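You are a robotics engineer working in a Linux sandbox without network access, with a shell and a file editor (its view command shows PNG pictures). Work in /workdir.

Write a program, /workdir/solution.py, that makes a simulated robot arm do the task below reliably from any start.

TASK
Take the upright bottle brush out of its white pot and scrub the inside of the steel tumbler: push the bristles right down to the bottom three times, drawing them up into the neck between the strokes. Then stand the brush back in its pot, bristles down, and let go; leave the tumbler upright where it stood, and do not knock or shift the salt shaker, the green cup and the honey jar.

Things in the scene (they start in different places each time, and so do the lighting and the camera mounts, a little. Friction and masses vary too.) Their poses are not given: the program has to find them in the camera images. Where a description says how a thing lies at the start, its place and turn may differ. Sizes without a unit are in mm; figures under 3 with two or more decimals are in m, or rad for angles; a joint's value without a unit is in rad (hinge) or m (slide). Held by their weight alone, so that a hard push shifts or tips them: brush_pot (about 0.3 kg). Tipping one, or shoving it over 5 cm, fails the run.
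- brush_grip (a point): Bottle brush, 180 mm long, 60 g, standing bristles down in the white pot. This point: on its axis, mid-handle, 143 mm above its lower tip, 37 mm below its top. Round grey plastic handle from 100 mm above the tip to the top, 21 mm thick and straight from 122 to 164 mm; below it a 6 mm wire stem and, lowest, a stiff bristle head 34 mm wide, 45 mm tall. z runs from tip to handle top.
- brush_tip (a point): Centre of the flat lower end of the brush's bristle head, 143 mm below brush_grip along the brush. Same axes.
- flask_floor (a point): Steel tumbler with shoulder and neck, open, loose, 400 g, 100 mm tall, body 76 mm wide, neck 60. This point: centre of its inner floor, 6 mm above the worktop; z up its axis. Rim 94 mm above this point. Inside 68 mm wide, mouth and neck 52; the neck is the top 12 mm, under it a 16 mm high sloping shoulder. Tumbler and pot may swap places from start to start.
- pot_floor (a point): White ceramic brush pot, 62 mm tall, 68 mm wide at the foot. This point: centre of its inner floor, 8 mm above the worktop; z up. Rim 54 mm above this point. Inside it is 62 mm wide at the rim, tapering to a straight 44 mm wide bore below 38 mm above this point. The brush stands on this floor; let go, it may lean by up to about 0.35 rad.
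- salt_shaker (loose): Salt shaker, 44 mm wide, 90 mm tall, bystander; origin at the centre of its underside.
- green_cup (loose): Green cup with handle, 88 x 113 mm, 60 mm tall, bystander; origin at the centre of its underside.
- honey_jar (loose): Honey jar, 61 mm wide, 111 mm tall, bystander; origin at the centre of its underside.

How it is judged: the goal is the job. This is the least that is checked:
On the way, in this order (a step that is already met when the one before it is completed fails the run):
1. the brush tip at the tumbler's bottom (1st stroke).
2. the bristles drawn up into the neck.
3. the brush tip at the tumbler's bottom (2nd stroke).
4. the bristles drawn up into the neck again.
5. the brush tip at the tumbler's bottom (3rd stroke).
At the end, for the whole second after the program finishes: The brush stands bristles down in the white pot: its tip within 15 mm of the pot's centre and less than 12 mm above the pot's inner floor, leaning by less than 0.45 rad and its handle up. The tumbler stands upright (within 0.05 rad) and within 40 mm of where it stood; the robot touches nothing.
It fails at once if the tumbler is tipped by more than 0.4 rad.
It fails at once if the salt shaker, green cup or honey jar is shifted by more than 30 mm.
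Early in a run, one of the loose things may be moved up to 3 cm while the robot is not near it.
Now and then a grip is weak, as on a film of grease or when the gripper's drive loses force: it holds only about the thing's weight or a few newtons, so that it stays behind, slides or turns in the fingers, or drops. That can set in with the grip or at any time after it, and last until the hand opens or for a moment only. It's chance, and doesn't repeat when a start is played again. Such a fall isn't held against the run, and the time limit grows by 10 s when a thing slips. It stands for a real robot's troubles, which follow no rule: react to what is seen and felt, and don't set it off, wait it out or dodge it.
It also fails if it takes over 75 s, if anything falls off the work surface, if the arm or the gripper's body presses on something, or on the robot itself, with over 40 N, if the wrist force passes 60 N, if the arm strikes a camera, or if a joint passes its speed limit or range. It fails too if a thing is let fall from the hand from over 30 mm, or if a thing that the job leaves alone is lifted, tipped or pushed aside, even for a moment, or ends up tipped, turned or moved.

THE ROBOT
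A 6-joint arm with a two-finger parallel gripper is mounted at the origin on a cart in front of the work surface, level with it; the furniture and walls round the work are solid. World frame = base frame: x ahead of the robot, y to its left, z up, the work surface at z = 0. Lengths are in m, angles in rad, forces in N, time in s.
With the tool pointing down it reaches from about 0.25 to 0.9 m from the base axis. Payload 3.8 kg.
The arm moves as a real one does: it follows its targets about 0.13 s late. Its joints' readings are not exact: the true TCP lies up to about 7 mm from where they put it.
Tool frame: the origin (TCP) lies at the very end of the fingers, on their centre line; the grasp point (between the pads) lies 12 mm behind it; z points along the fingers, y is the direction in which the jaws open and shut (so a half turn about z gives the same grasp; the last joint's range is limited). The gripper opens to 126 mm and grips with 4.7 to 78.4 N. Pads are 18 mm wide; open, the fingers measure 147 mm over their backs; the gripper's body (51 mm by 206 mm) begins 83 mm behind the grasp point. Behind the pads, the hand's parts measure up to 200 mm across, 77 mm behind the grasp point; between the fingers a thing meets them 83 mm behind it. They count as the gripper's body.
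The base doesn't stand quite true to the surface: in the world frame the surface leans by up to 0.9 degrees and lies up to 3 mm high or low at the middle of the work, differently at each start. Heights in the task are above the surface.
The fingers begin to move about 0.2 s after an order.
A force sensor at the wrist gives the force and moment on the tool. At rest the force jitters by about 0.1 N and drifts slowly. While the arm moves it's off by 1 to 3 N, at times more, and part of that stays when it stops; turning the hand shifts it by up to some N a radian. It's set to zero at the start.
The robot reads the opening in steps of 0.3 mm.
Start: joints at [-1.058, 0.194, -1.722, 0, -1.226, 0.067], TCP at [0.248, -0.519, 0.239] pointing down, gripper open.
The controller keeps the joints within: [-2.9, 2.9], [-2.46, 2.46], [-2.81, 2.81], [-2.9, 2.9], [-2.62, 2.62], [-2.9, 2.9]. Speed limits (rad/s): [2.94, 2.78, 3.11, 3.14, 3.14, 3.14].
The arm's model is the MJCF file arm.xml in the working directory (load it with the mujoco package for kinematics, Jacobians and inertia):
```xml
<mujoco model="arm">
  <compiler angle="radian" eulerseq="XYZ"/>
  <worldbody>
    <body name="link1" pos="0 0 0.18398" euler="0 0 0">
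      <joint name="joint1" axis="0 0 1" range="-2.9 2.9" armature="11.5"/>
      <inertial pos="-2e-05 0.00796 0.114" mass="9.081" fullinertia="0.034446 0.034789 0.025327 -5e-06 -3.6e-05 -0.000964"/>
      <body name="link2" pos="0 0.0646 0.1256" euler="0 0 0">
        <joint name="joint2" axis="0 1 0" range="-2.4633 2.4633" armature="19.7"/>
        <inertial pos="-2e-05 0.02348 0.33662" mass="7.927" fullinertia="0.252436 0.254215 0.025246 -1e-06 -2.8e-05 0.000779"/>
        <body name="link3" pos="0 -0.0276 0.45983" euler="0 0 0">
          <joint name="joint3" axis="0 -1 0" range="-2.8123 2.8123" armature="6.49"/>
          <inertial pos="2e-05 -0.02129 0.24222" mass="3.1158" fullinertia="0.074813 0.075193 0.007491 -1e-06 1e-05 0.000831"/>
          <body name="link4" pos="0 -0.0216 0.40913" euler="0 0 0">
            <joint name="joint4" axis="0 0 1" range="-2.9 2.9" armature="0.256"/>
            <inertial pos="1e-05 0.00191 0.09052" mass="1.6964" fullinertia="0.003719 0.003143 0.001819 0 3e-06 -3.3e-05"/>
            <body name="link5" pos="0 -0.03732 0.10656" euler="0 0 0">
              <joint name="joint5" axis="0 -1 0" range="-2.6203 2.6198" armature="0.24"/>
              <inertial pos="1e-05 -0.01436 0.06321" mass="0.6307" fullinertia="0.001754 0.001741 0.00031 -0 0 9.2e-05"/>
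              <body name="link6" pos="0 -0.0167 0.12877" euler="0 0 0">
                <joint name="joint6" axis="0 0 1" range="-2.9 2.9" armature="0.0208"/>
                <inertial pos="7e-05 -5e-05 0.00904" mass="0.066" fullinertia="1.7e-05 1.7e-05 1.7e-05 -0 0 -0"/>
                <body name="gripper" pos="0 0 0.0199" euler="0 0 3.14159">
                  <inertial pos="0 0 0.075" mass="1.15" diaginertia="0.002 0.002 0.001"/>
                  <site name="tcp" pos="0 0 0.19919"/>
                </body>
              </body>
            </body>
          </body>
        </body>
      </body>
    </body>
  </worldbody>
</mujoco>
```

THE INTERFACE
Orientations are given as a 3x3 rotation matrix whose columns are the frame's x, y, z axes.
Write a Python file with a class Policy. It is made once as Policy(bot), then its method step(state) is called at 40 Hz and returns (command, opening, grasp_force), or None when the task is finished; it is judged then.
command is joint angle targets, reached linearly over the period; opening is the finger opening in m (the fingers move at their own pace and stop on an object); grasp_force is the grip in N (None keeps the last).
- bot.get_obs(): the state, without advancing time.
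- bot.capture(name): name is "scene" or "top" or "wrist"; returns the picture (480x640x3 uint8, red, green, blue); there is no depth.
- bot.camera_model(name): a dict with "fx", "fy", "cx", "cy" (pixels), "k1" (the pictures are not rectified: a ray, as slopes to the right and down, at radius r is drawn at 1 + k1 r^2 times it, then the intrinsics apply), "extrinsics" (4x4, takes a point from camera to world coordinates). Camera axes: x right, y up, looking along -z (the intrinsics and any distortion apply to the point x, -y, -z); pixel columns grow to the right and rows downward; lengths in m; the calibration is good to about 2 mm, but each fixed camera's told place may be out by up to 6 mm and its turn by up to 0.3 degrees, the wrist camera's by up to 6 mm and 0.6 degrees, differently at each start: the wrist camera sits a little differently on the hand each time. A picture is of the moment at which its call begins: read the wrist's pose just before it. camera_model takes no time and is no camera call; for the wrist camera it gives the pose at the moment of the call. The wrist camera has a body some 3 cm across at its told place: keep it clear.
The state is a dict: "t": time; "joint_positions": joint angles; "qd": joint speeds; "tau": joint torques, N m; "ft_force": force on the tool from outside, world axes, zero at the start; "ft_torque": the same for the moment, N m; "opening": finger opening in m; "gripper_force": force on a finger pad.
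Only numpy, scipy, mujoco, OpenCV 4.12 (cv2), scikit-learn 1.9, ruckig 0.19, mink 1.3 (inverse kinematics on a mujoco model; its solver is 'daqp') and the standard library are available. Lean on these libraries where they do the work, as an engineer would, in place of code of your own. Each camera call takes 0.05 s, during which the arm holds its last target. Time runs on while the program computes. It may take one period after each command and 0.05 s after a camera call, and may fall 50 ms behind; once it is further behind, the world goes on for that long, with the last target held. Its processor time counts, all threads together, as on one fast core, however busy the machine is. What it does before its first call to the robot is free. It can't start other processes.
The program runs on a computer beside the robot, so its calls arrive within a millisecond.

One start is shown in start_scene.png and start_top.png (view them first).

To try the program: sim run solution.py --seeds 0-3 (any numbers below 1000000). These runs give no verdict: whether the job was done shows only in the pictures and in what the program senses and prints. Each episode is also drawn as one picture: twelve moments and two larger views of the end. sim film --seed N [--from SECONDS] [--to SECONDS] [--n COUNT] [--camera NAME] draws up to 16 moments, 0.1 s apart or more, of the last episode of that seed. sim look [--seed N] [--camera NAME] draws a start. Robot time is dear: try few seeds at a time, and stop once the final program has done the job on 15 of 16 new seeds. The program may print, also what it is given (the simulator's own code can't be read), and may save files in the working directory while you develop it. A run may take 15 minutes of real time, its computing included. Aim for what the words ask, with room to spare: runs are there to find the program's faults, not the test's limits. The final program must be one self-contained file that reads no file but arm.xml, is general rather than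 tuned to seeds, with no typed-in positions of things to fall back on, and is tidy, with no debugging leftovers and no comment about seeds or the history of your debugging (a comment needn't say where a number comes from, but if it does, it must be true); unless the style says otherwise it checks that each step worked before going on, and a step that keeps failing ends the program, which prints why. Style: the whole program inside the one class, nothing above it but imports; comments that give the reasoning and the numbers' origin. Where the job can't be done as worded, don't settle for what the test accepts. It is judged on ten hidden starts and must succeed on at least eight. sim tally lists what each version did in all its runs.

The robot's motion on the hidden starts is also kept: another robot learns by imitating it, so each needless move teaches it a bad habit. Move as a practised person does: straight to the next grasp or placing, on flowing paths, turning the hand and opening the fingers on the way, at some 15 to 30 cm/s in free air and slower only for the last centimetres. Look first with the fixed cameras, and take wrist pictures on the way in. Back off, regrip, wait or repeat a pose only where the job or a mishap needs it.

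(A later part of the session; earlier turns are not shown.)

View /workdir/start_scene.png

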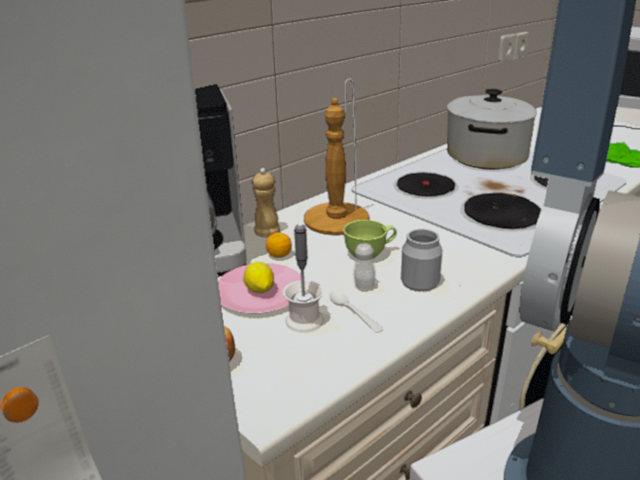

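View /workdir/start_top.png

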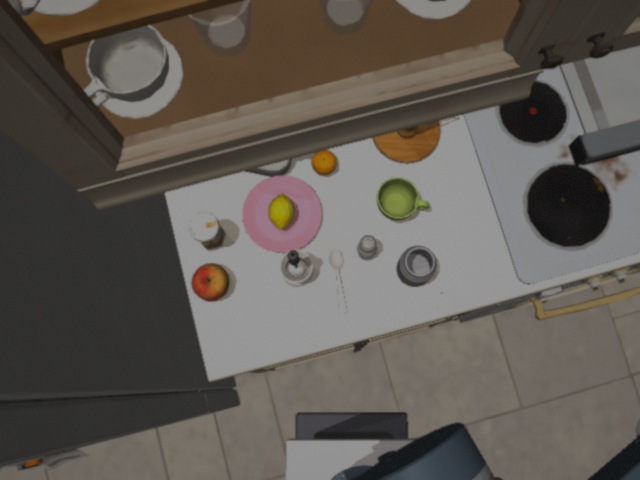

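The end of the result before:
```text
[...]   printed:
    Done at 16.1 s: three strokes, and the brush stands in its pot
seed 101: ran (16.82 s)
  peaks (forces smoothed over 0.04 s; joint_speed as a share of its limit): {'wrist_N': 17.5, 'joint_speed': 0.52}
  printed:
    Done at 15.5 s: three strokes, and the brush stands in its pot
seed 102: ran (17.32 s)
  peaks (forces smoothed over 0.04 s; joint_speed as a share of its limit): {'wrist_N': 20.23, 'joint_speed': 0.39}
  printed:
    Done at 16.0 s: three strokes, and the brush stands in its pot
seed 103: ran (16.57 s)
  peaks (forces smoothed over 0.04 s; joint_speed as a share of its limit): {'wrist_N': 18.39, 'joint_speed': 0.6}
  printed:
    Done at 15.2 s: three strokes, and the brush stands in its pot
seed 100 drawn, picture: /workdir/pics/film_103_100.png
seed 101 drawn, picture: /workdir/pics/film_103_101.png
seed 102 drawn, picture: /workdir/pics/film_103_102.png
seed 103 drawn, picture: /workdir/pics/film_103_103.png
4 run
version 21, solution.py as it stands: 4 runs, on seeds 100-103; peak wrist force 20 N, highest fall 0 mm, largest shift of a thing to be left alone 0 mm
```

```bash
cd /workdir && cat > ends.py <<'EOF'
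import cv2,sys,glob,numpy as np
rows=[]
for s in sys.argv[1:]:
    f=sorted(glob.glob(f'pics/film_*_{s}.png'),key=lambda x:int(x.split('_')[1]))[-1]
    I=cv2.imread(f); first=cv2.resize(I[:225,:300],(600,450)); rows.append(np.hstack([first,I[675:]]))
cv2.imwrite('pics/a.png',np.vstack(rows))
EOF
python3 ends.py 100 101 102 103; sim film --seed 100 --from 5.6 --to 12 --n 16 --camera wrist
```

View /workdir/pics/a.png

```text
picture: /workdir/pics/part_1_100.png
```

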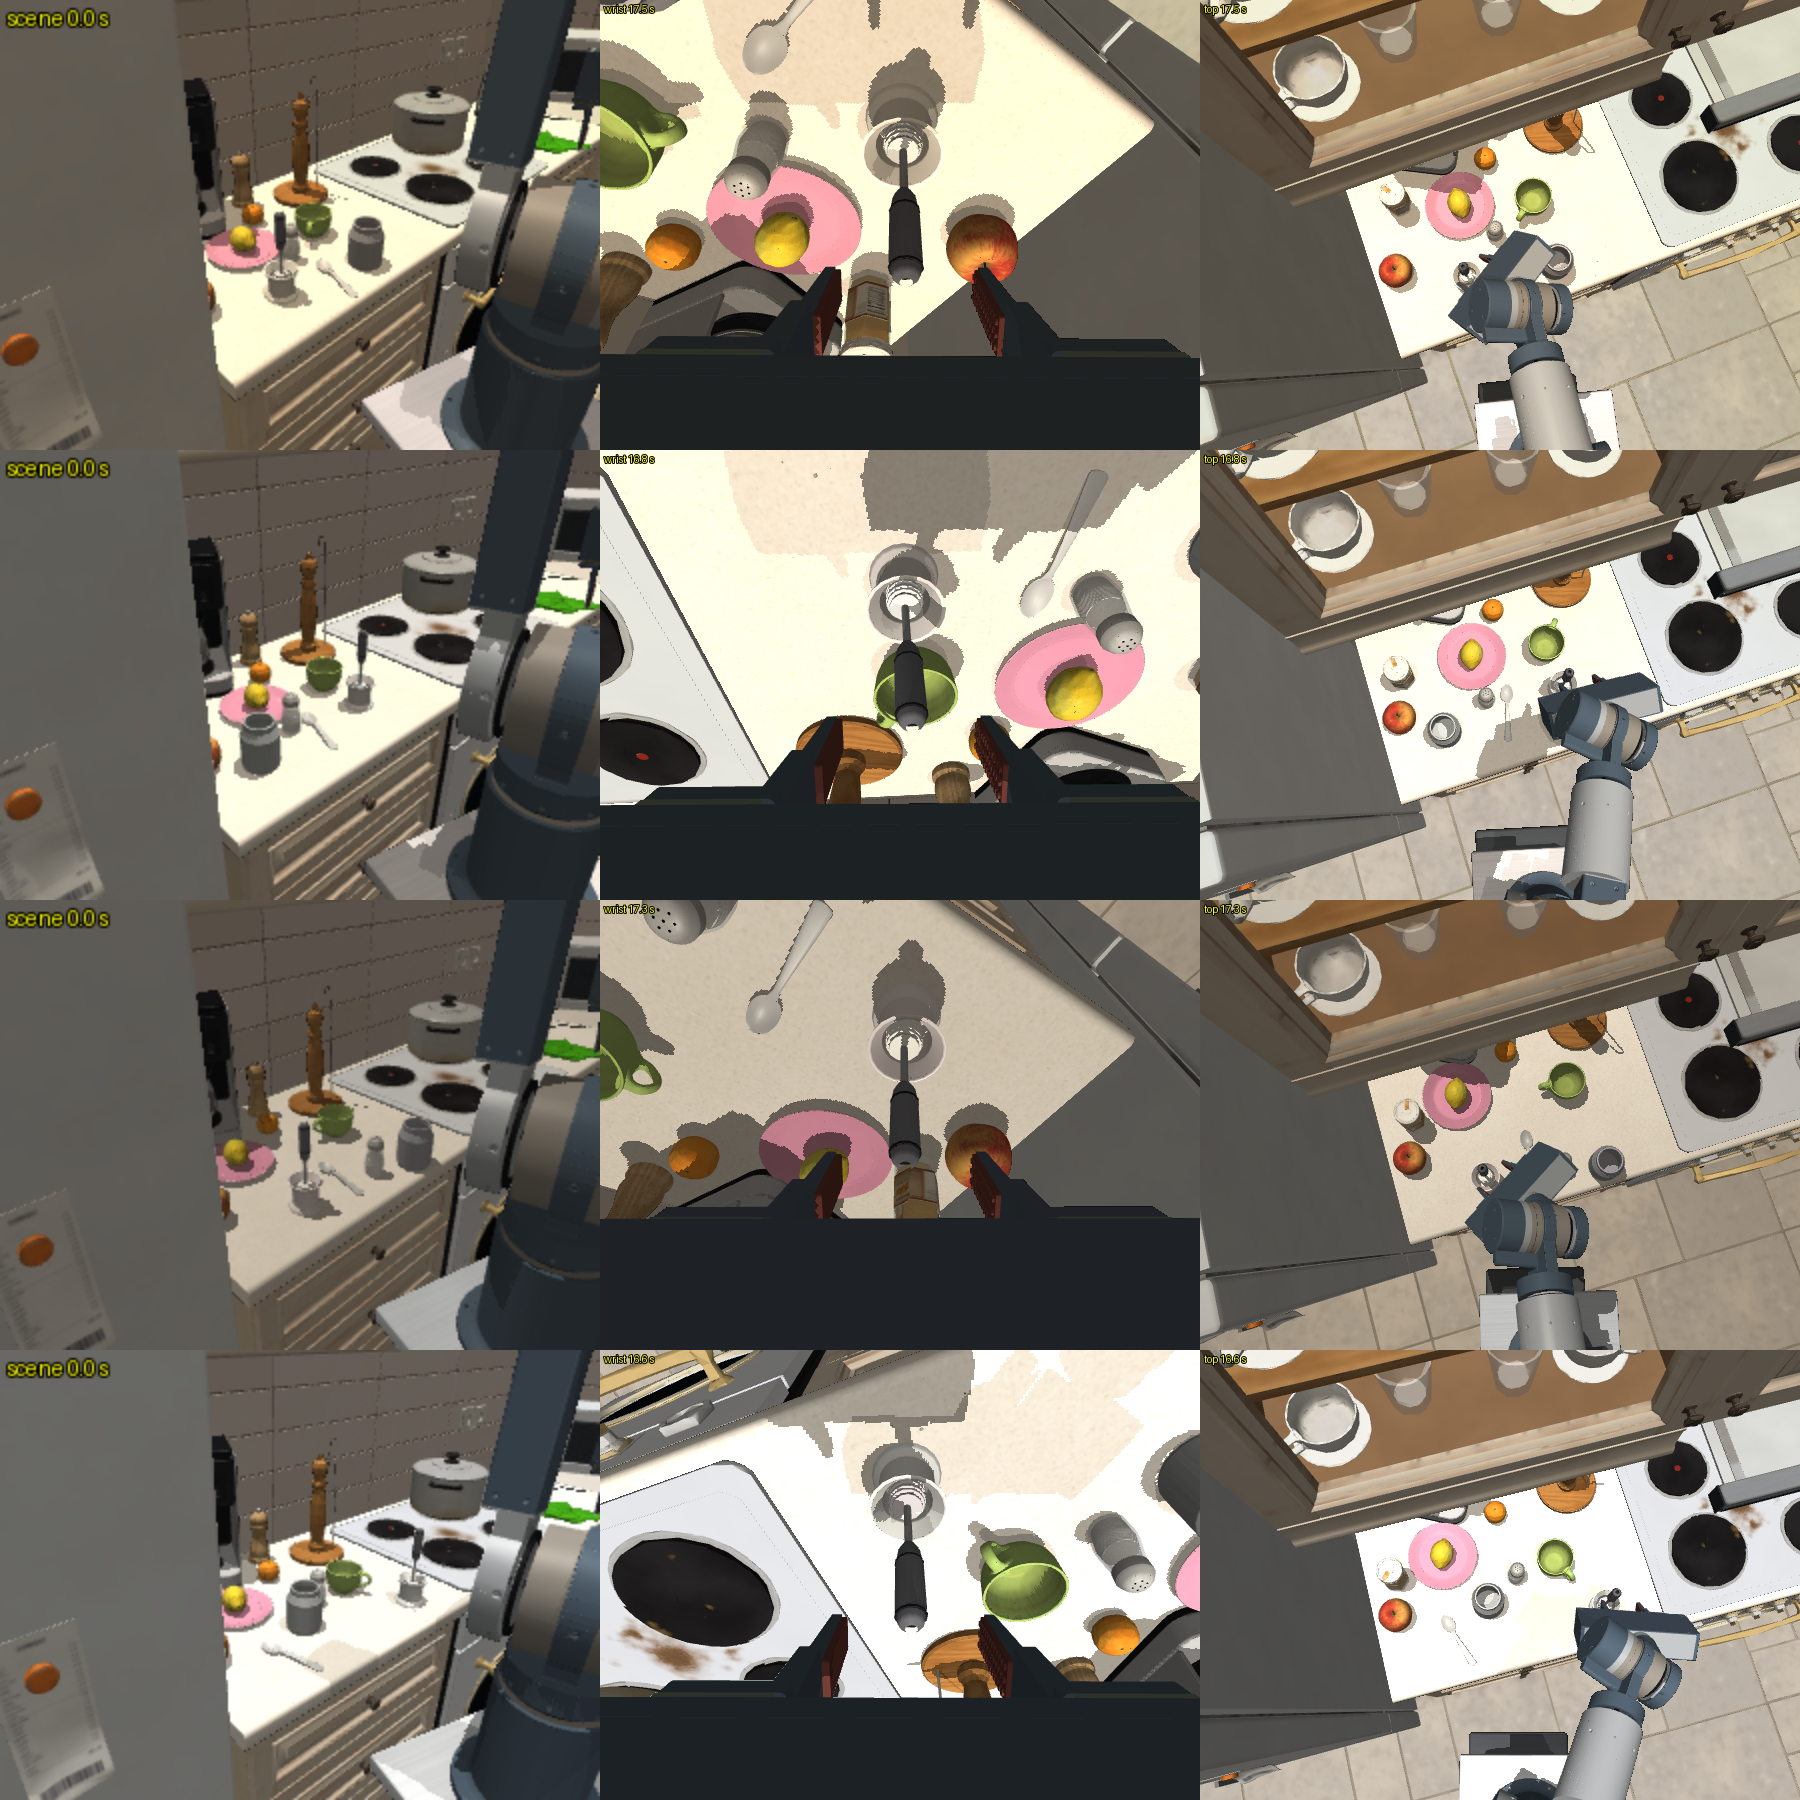

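View /workdir/pics/part_1_100.png

```bash
cd /workdir && sim run solution.py --seeds 104-107 | grep -v drawn; sim tally | tail -1; python3 ends.py 104 105 106 107
```

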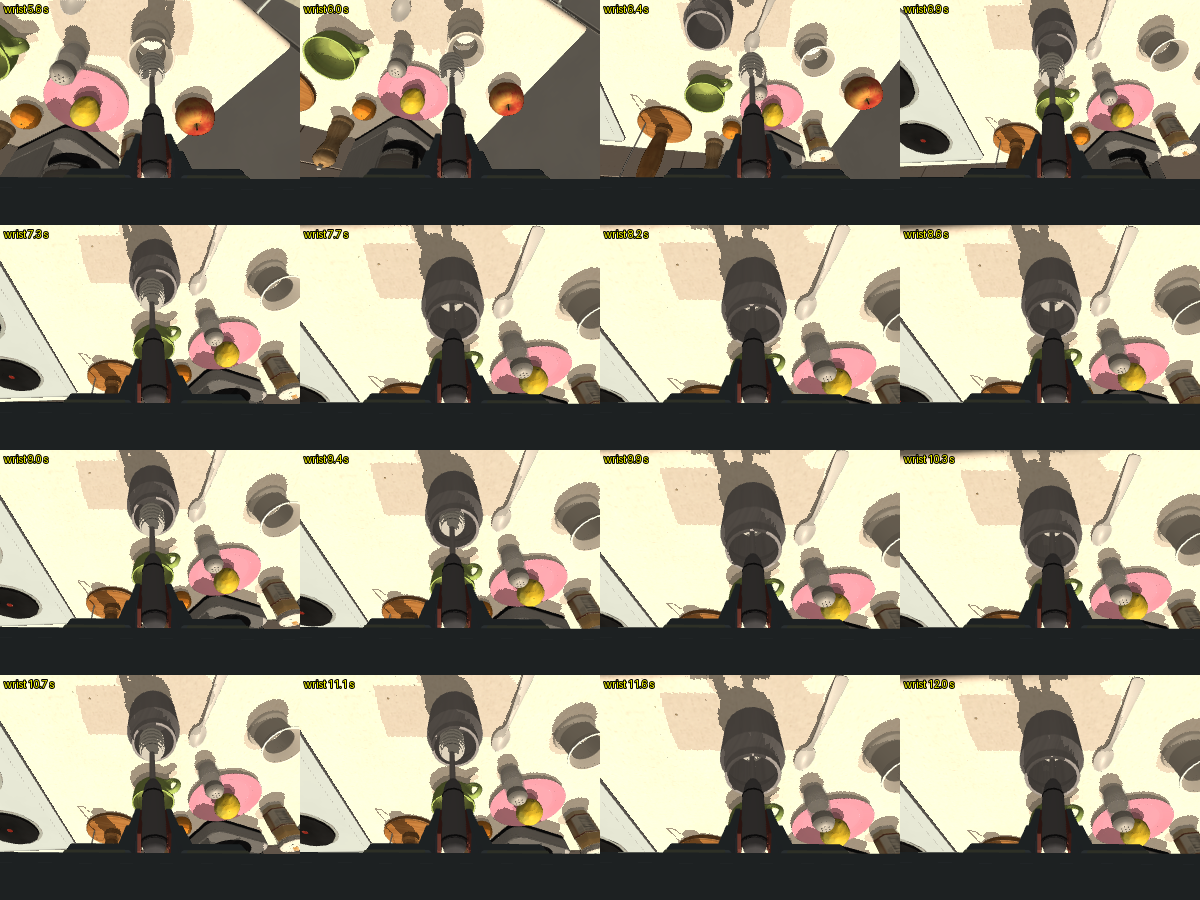

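```text
seed 104: ran (17.55 s)
  peaks (forces smoothed over 0.04 s; joint_speed as a share of its limit): {'wrist_N': 17.98, 'joint_speed': 0.36}
  printed:
    Done at 16.2 s: three strokes, and the brush stands in its pot
seed 105: ran (16.85 s)
  peaks (forces smoothed over 0.04 s; joint_speed as a share of its limit): {'wrist_N': 21.45, 'joint_speed': 0.34}
  printed:
    Done at 15.5 s: three strokes, and the brush stands in its pot
seed 106: ran (17.05 s)
  peaks (forces smoothed over 0.04 s; joint_speed as a share of its limit): {'wrist_N': 20.54, 'joint_speed': 0.6}
  printed:
    Done at 15.7 s: three strokes, and the brush stands in its pot
seed 107: ran (17.15 s)
  peaks (forces smoothed over 0.04 s; joint_speed as a share of its limit): {'wrist_N': 16.08, 'joint_speed': 0.35}
  printed:
    Done at 15.8 s: three strokes, and the brush stands in its pot
4 run
version 21, solution.py as it stands: 8 runs, on seeds 100-107; peak wrist force 21 N, highest fall 0 mm, largest shift of a thing to be left alone 0 mm
```

View /workdir/pics/a.png

```bash
cd /workdir && sim run solution.py --seeds 108-111 | grep -v drawn; sim tally | tail -1
```

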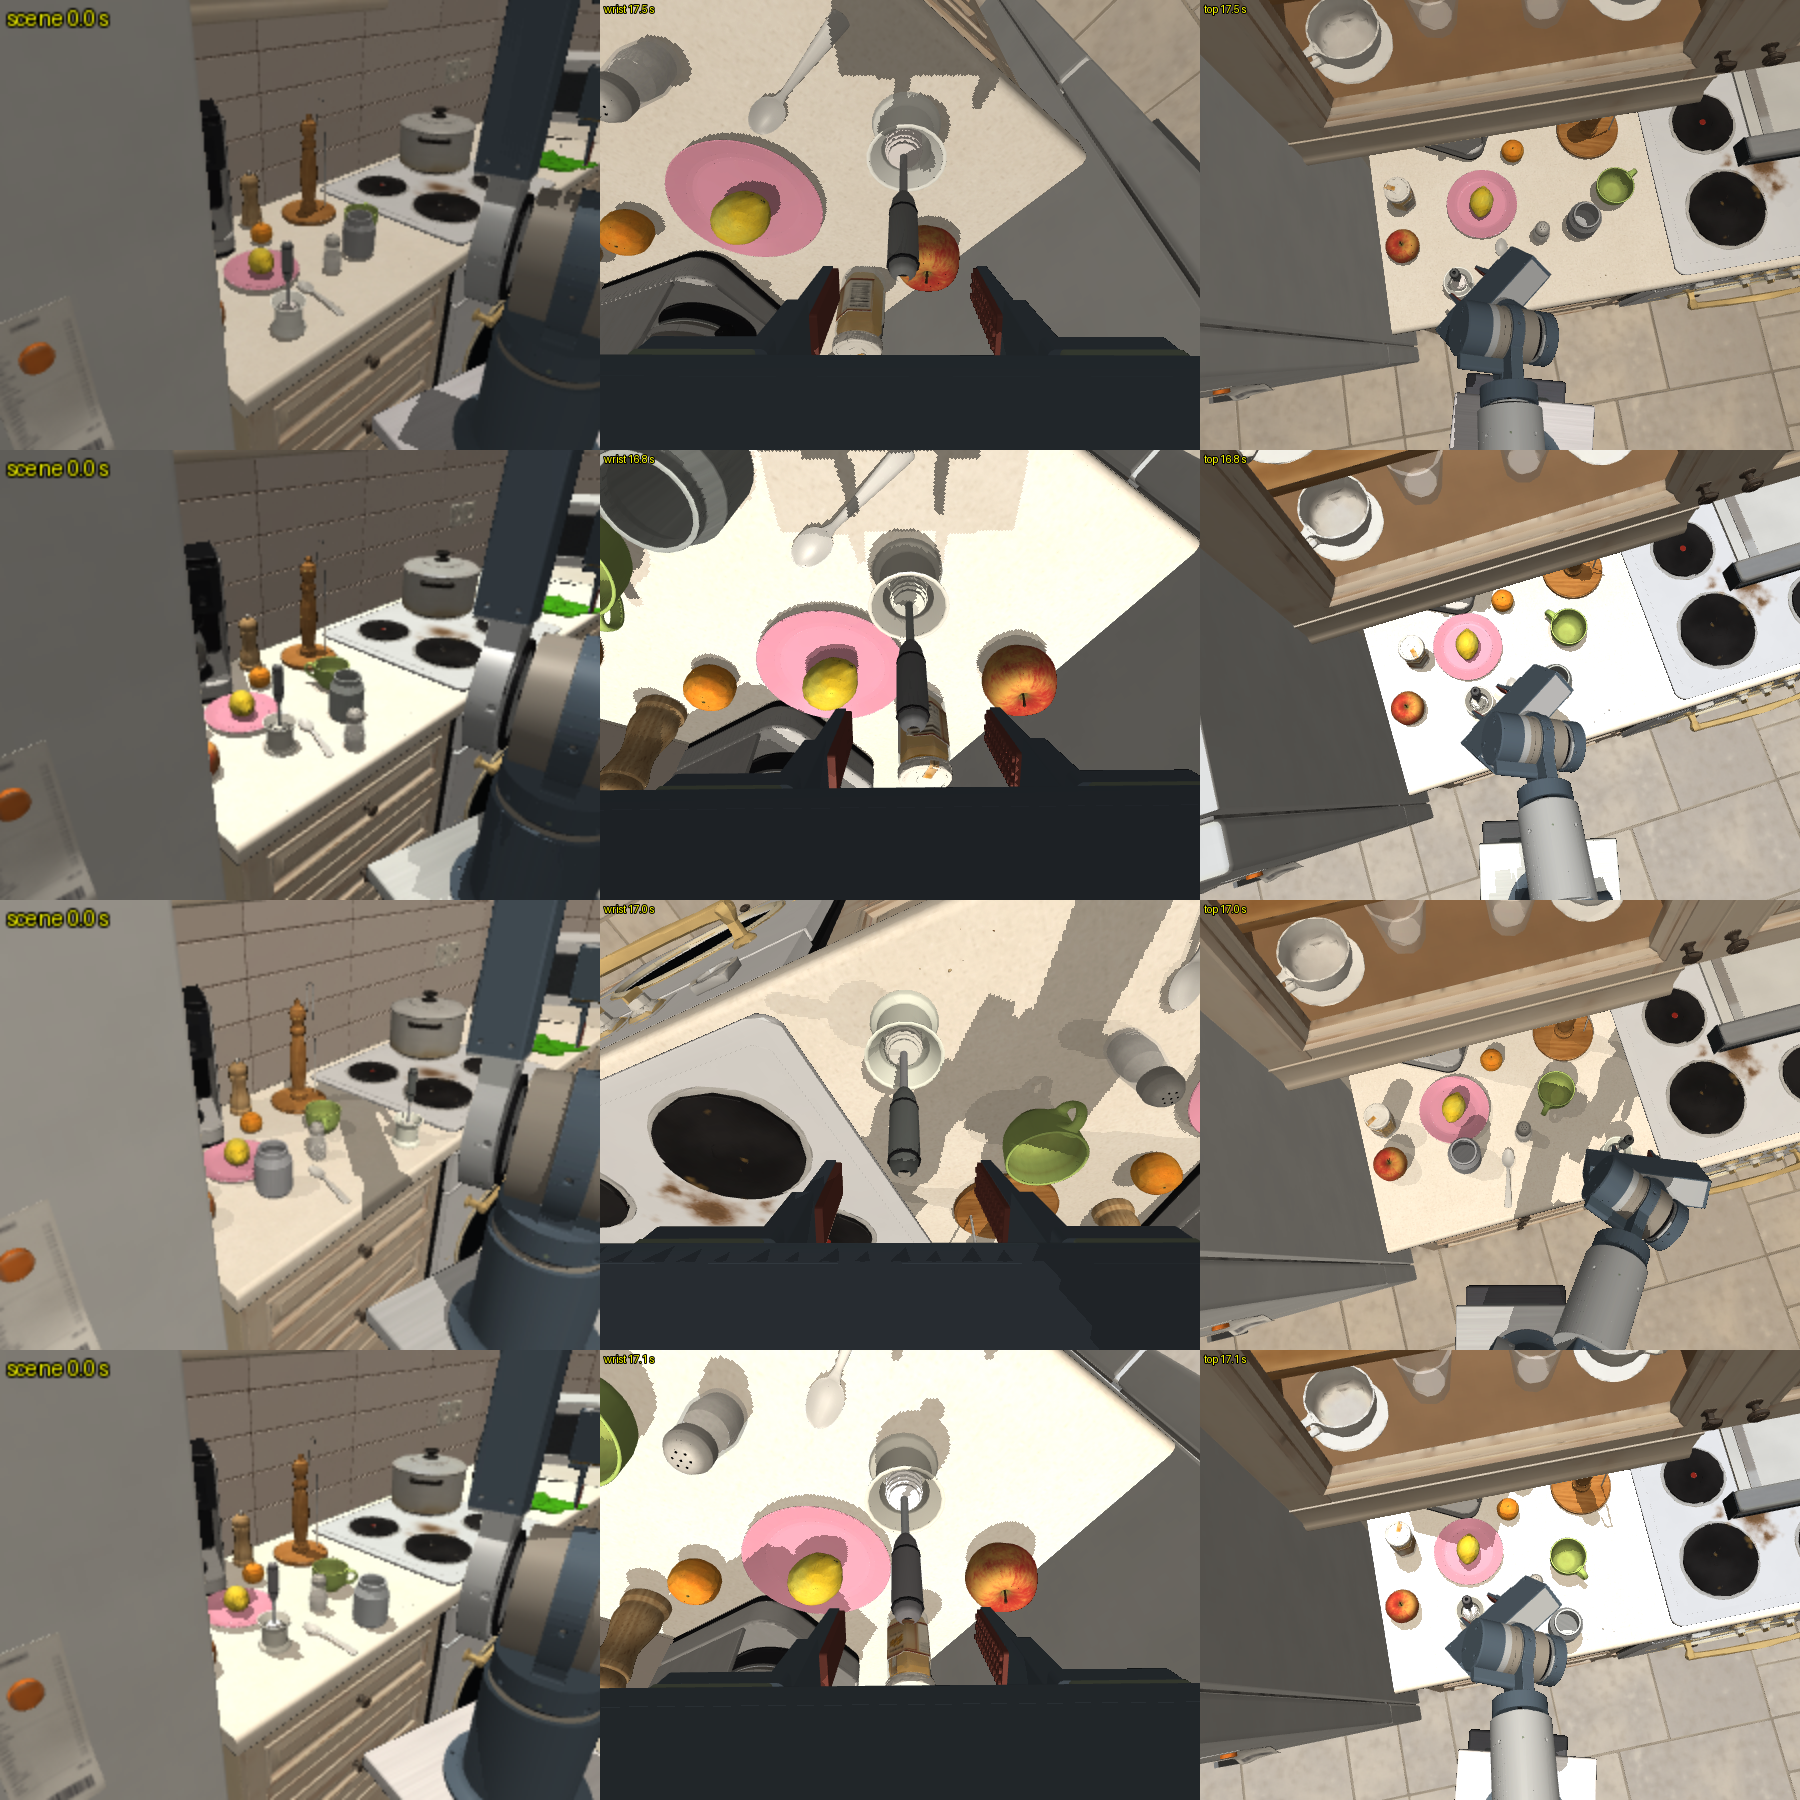

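```text
seed 108: ran (16.8 s)
  peaks (forces smoothed over 0.04 s; joint_speed as a share of its limit): {'wrist_N': 17.95, 'joint_speed': 0.43}
  printed:
    Done at 15.4 s: three strokes, and the brush stands in its pot
seed 109: ran (15.75 s)
  peaks (forces smoothed over 0.04 s; joint_speed as a share of its limit): {'wrist_N': 17.78, 'joint_speed': 0.57}
  printed:
    Done at 14.4 s: three strokes, and the brush stands in its pot
seed 110: ran (17.37 s)
  peaks (forces smoothed over 0.04 s; joint_speed as a share of its limit): {'wrist_N': 21.79, 'joint_speed': 0.61}
  printed:
    Done at 16.0 s: three strokes, and the brush stands in its pot
seed 111: ran (17.87 s)
  peaks (forces smoothed over 0.04 s; joint_speed as a share of its limit): {'wrist_N': 16.98, 'joint_speed': 0.37}
  printed:
    Done at 16.5 s: three strokes, and the brush stands in its pot
4 run
version 21, solution.py as it stands: 12 runs, on seeds 100-111; peak wrist force 22 N, highest fall 0 mm, largest shift of a thing to be left alone 1 mm
```

```bash
cd /workdir && sim run solution.py --seeds 112-115 | grep -v drawn; sim tally | tail -1; python3 ends.py 108 109 110 111; cp pics/a.png pics/b.png; python3 ends.py 112 113 114 115
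```

View /workdir/pics/b.png

View /workdir/pics/a.png

```text
seed 112: ran (17.02 s)
  peaks (forces smoothed over 0.04 s; joint_speed as a share of its limit): {'wrist_N': 18.44, 'joint_speed': 0.36}
  printed:
    Done at 15.7 s: three strokes, and the brush stands in its pot
seed 113: ran (17.75 s)
  peaks (forces smoothed over 0.04 s; joint_speed as a share of its limit): {'wrist_N': 16.22, 'joint_speed': 0.32}
  printed:
    Done at 16.4 s: three strokes, and the brush stands in its pot
seed 114: ran (16.82 s)
  peaks (forces smoothed over 0.04 s; joint_speed as a share of its limit): {'wrist_N': 18.59, 'joint_speed': 0.59}
  printed:
    Done at 15.5 s: three strokes, and the brush stands in its pot
seed 115: ran (16.3 s)
  peaks (forces smoothed over 0.04 s; joint_speed as a share of its limit): {'wrist_N': 19.46, 'joint_speed': 0.6}
  printed:
    Done at 14.9 s: three strokes, and the brush stands in its pot
4 run
version 21, solution.py as it stands: 16 runs, on seeds 100-115; peak wrist force 22 N, highest fall 0 mm, largest shift of a thing to be left alone 2 mm
```

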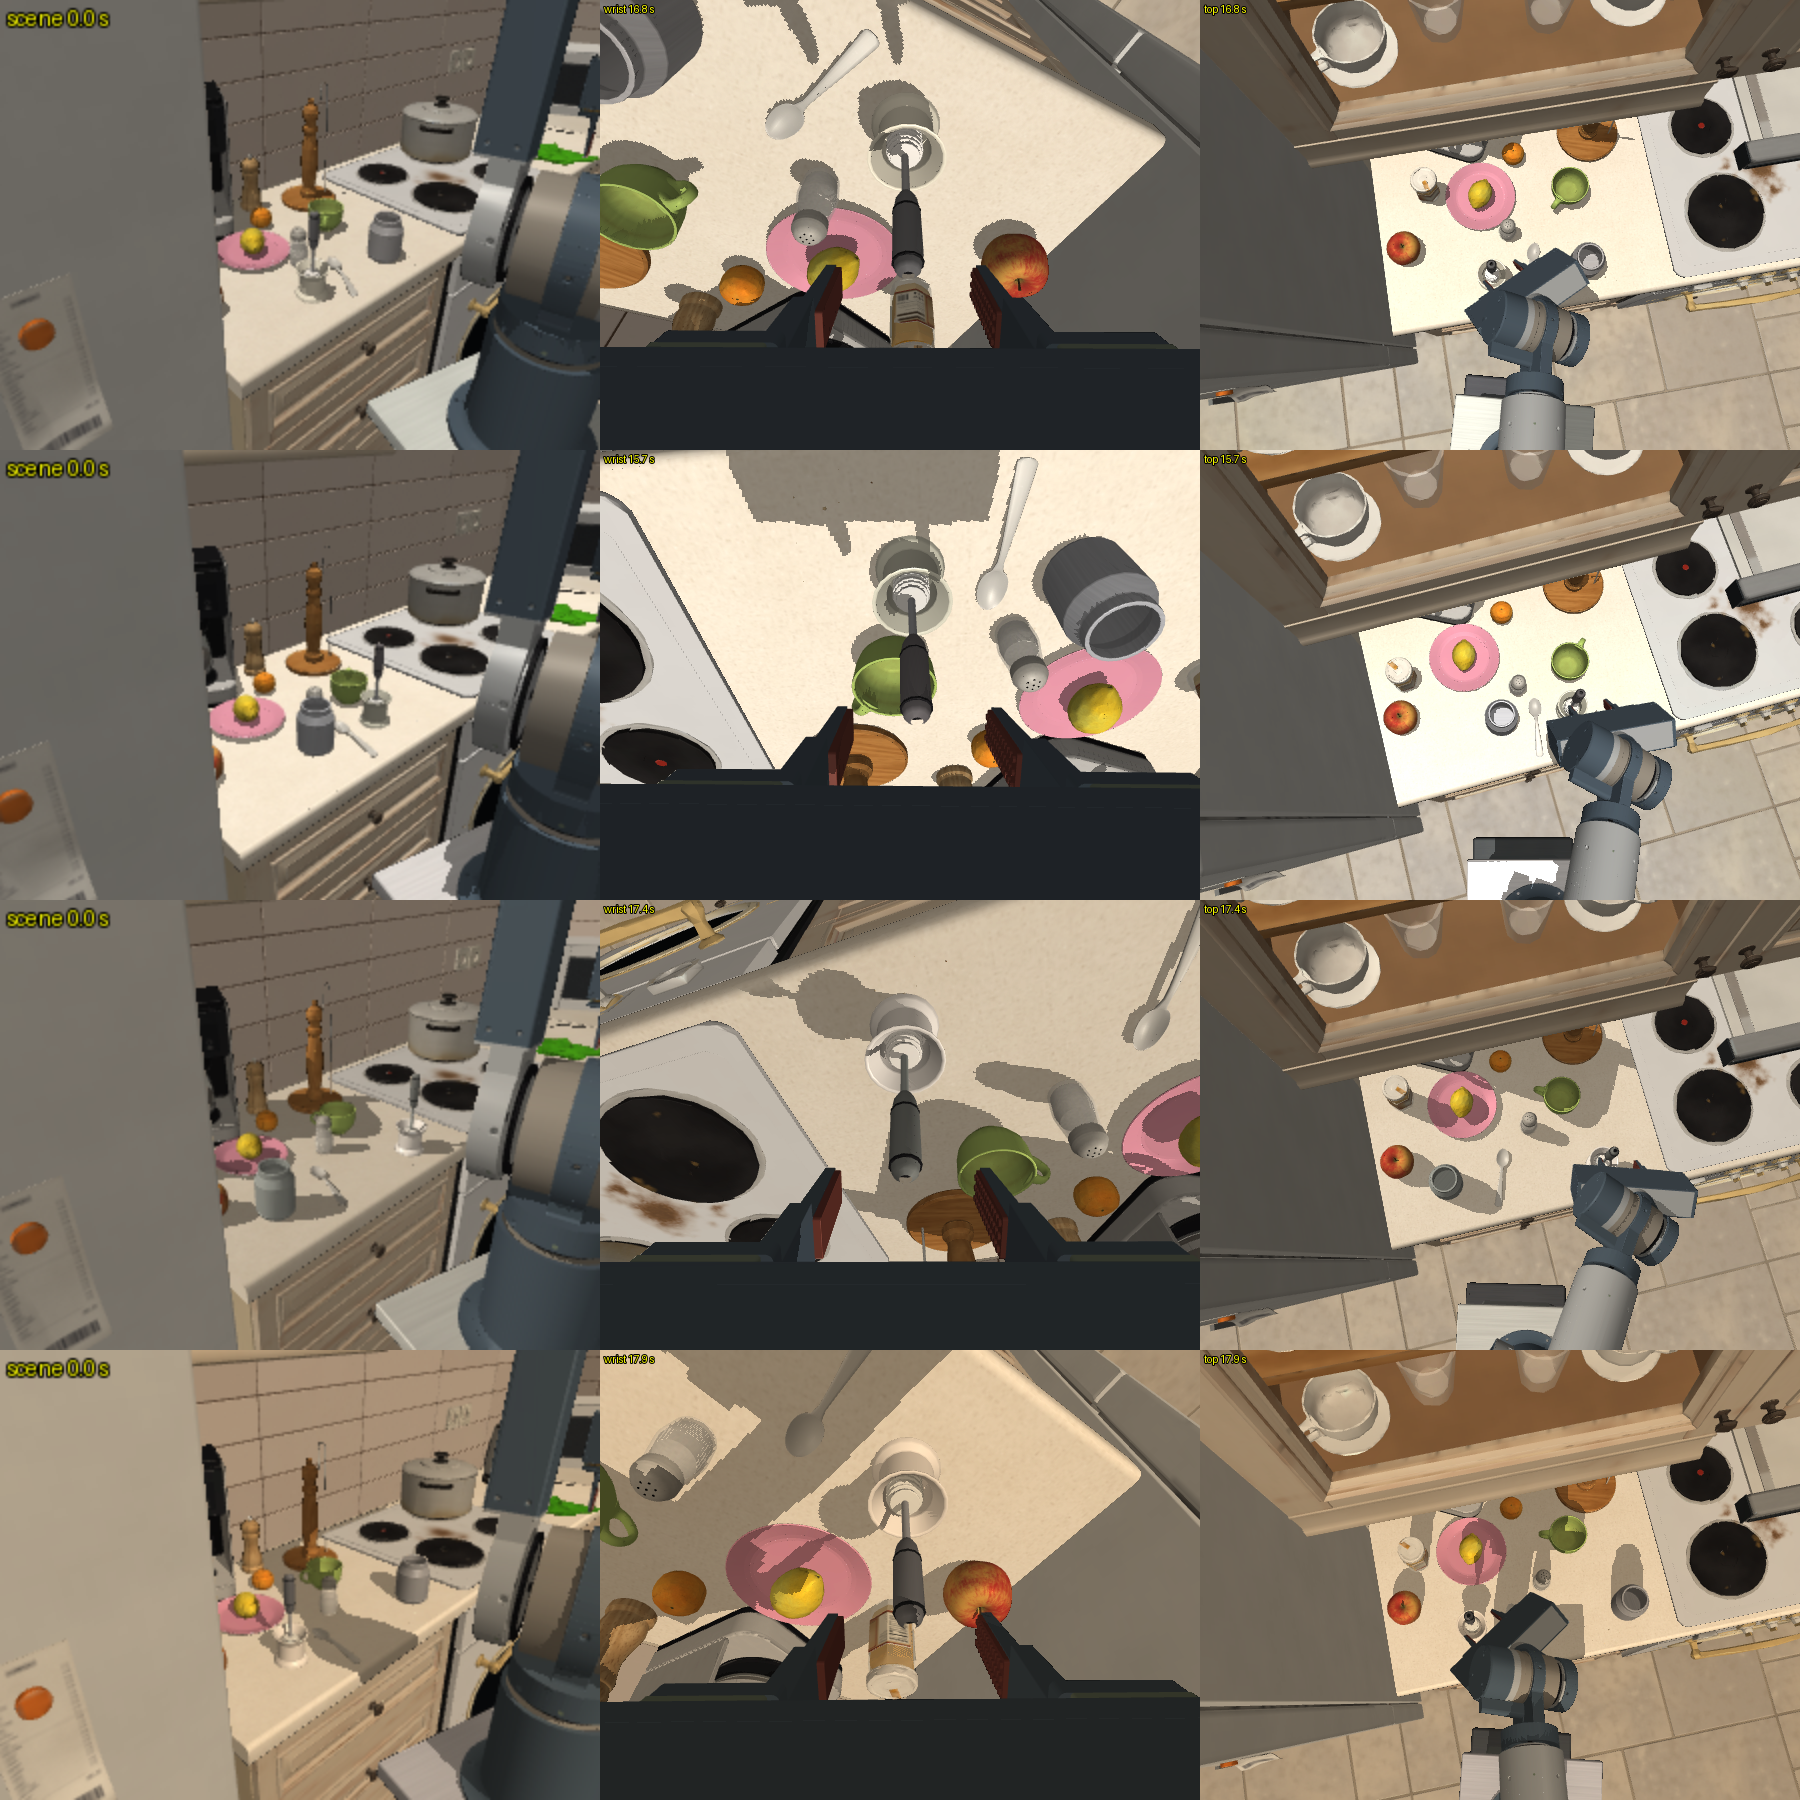

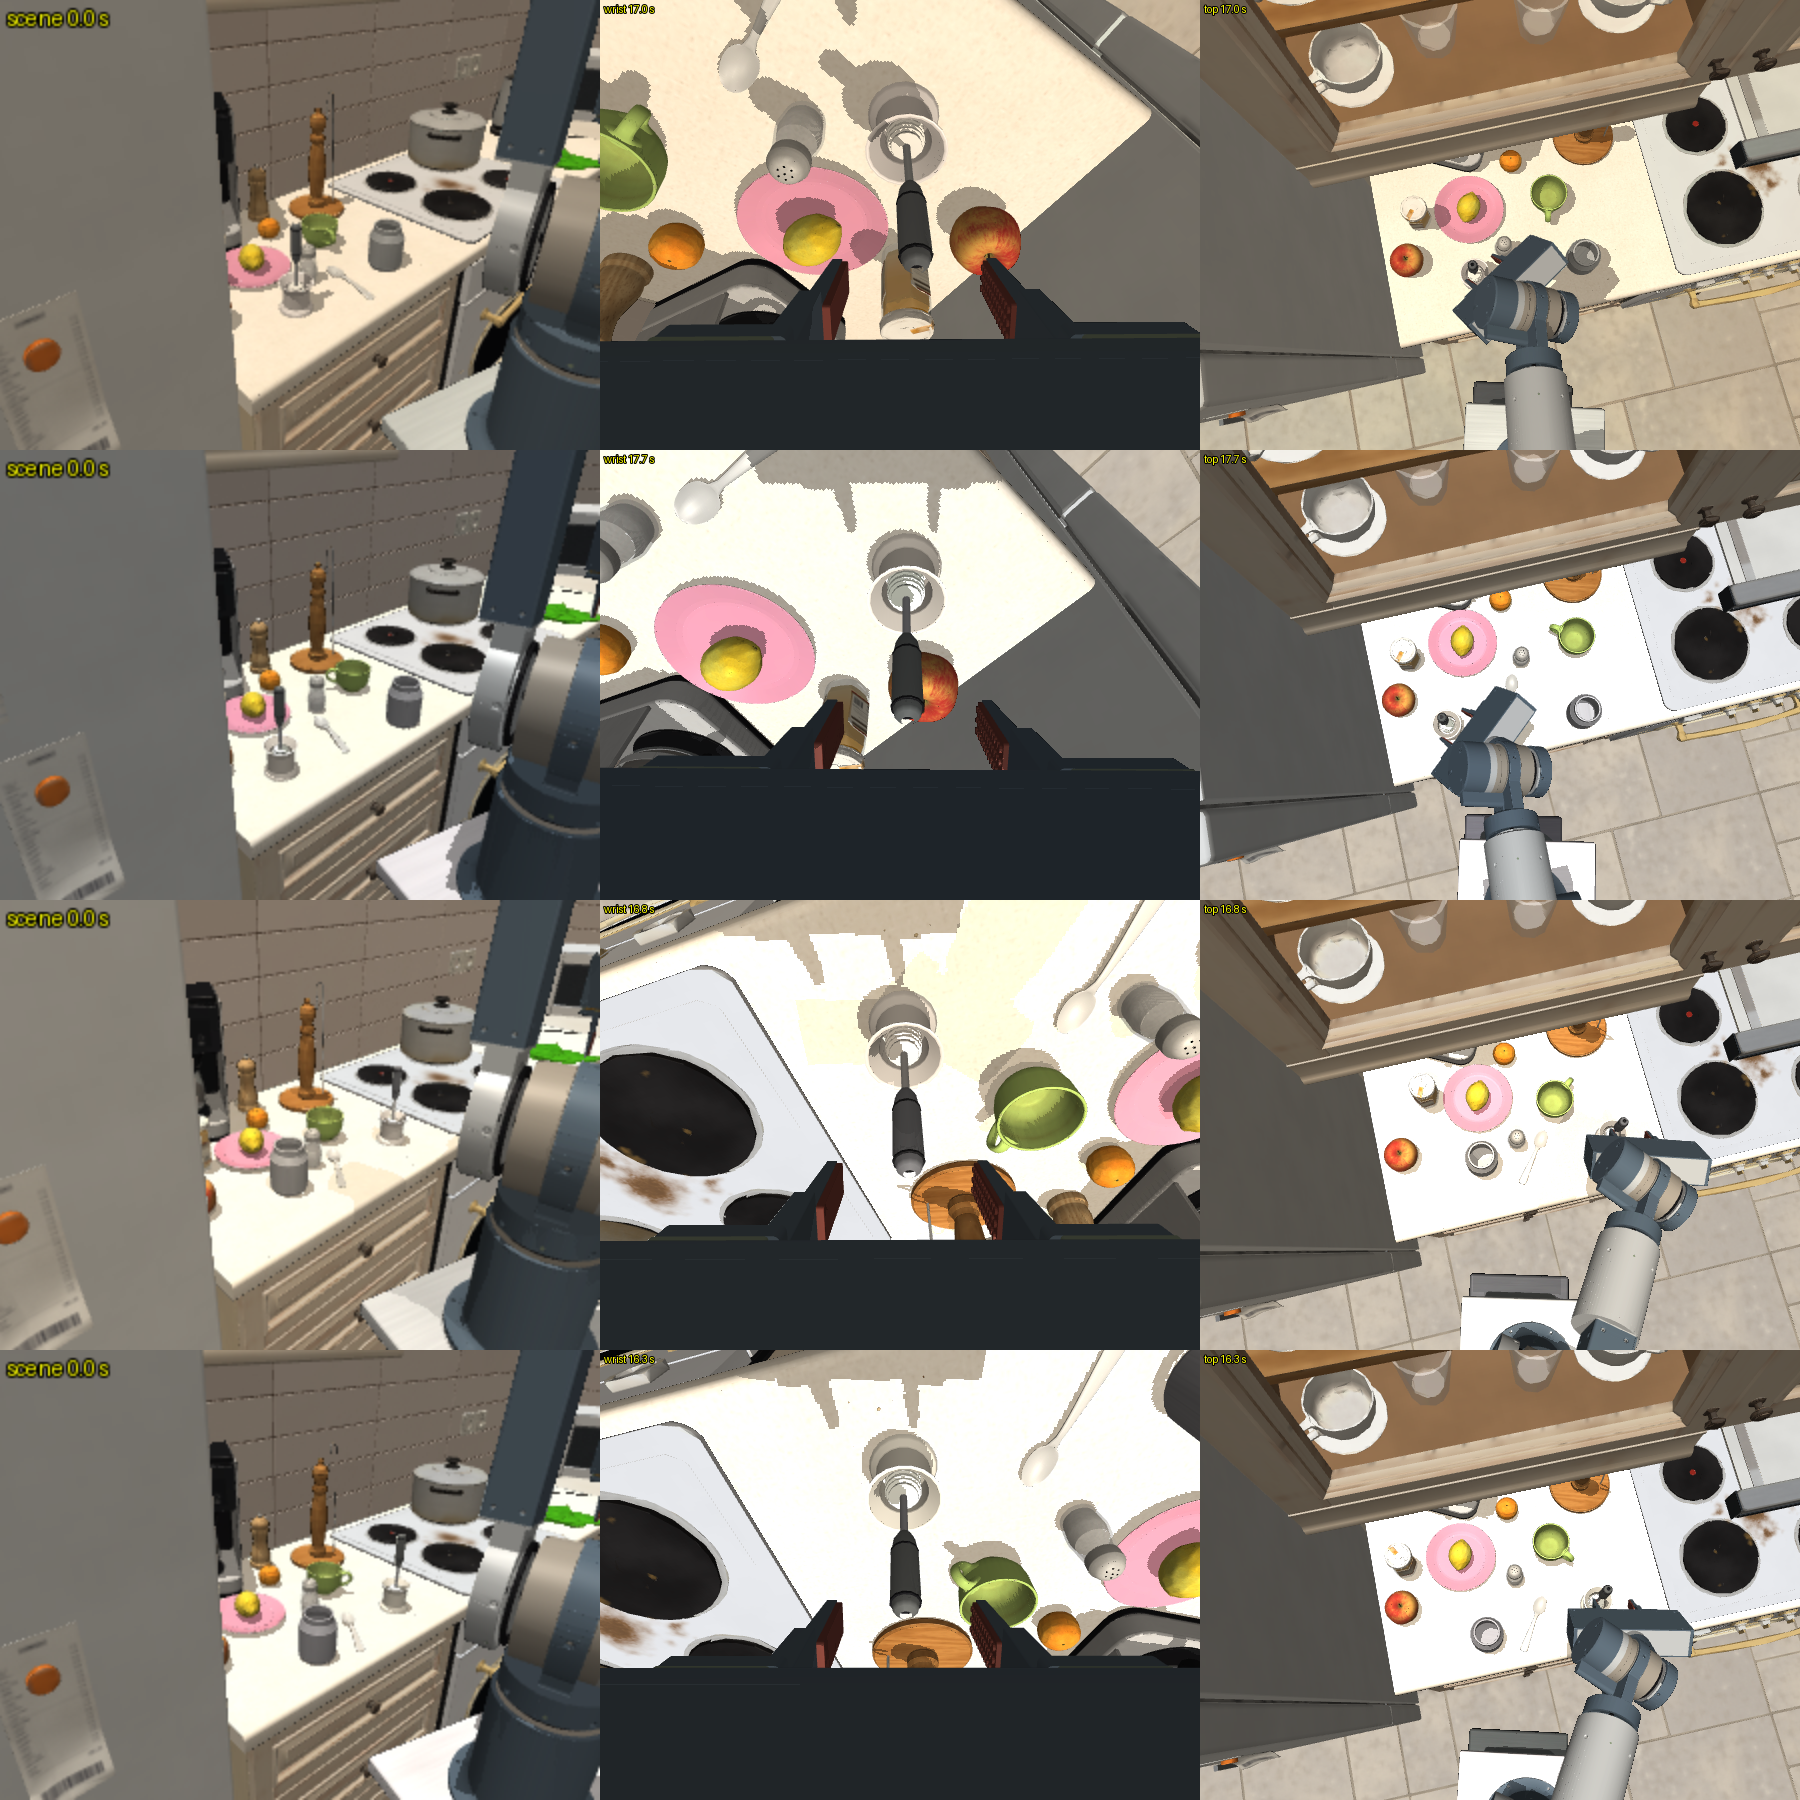

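```bash
cd /workdir && grep -nE "^[^ ]" solution.py; grep -niE "seed|debug|pickle|open\(|imwrite|todo" solution.py; wc -l solution.py; sim tally | tail -1
```

```text
1:from types import SimpleNamespace
3:import cv2
4:import mujoco
5:import numpy as np
6:from scipy.ndimage import maximum_filter
7:from scipy.spatial.transform import Rotation
10:class Policy:
962 solution.py
version 21, solution.py as it stands: 16 runs, on seeds 100-115; peak wrist force 22 N, highest fall 0 mm, largest shift of a thing to be left alone 2 mm
```

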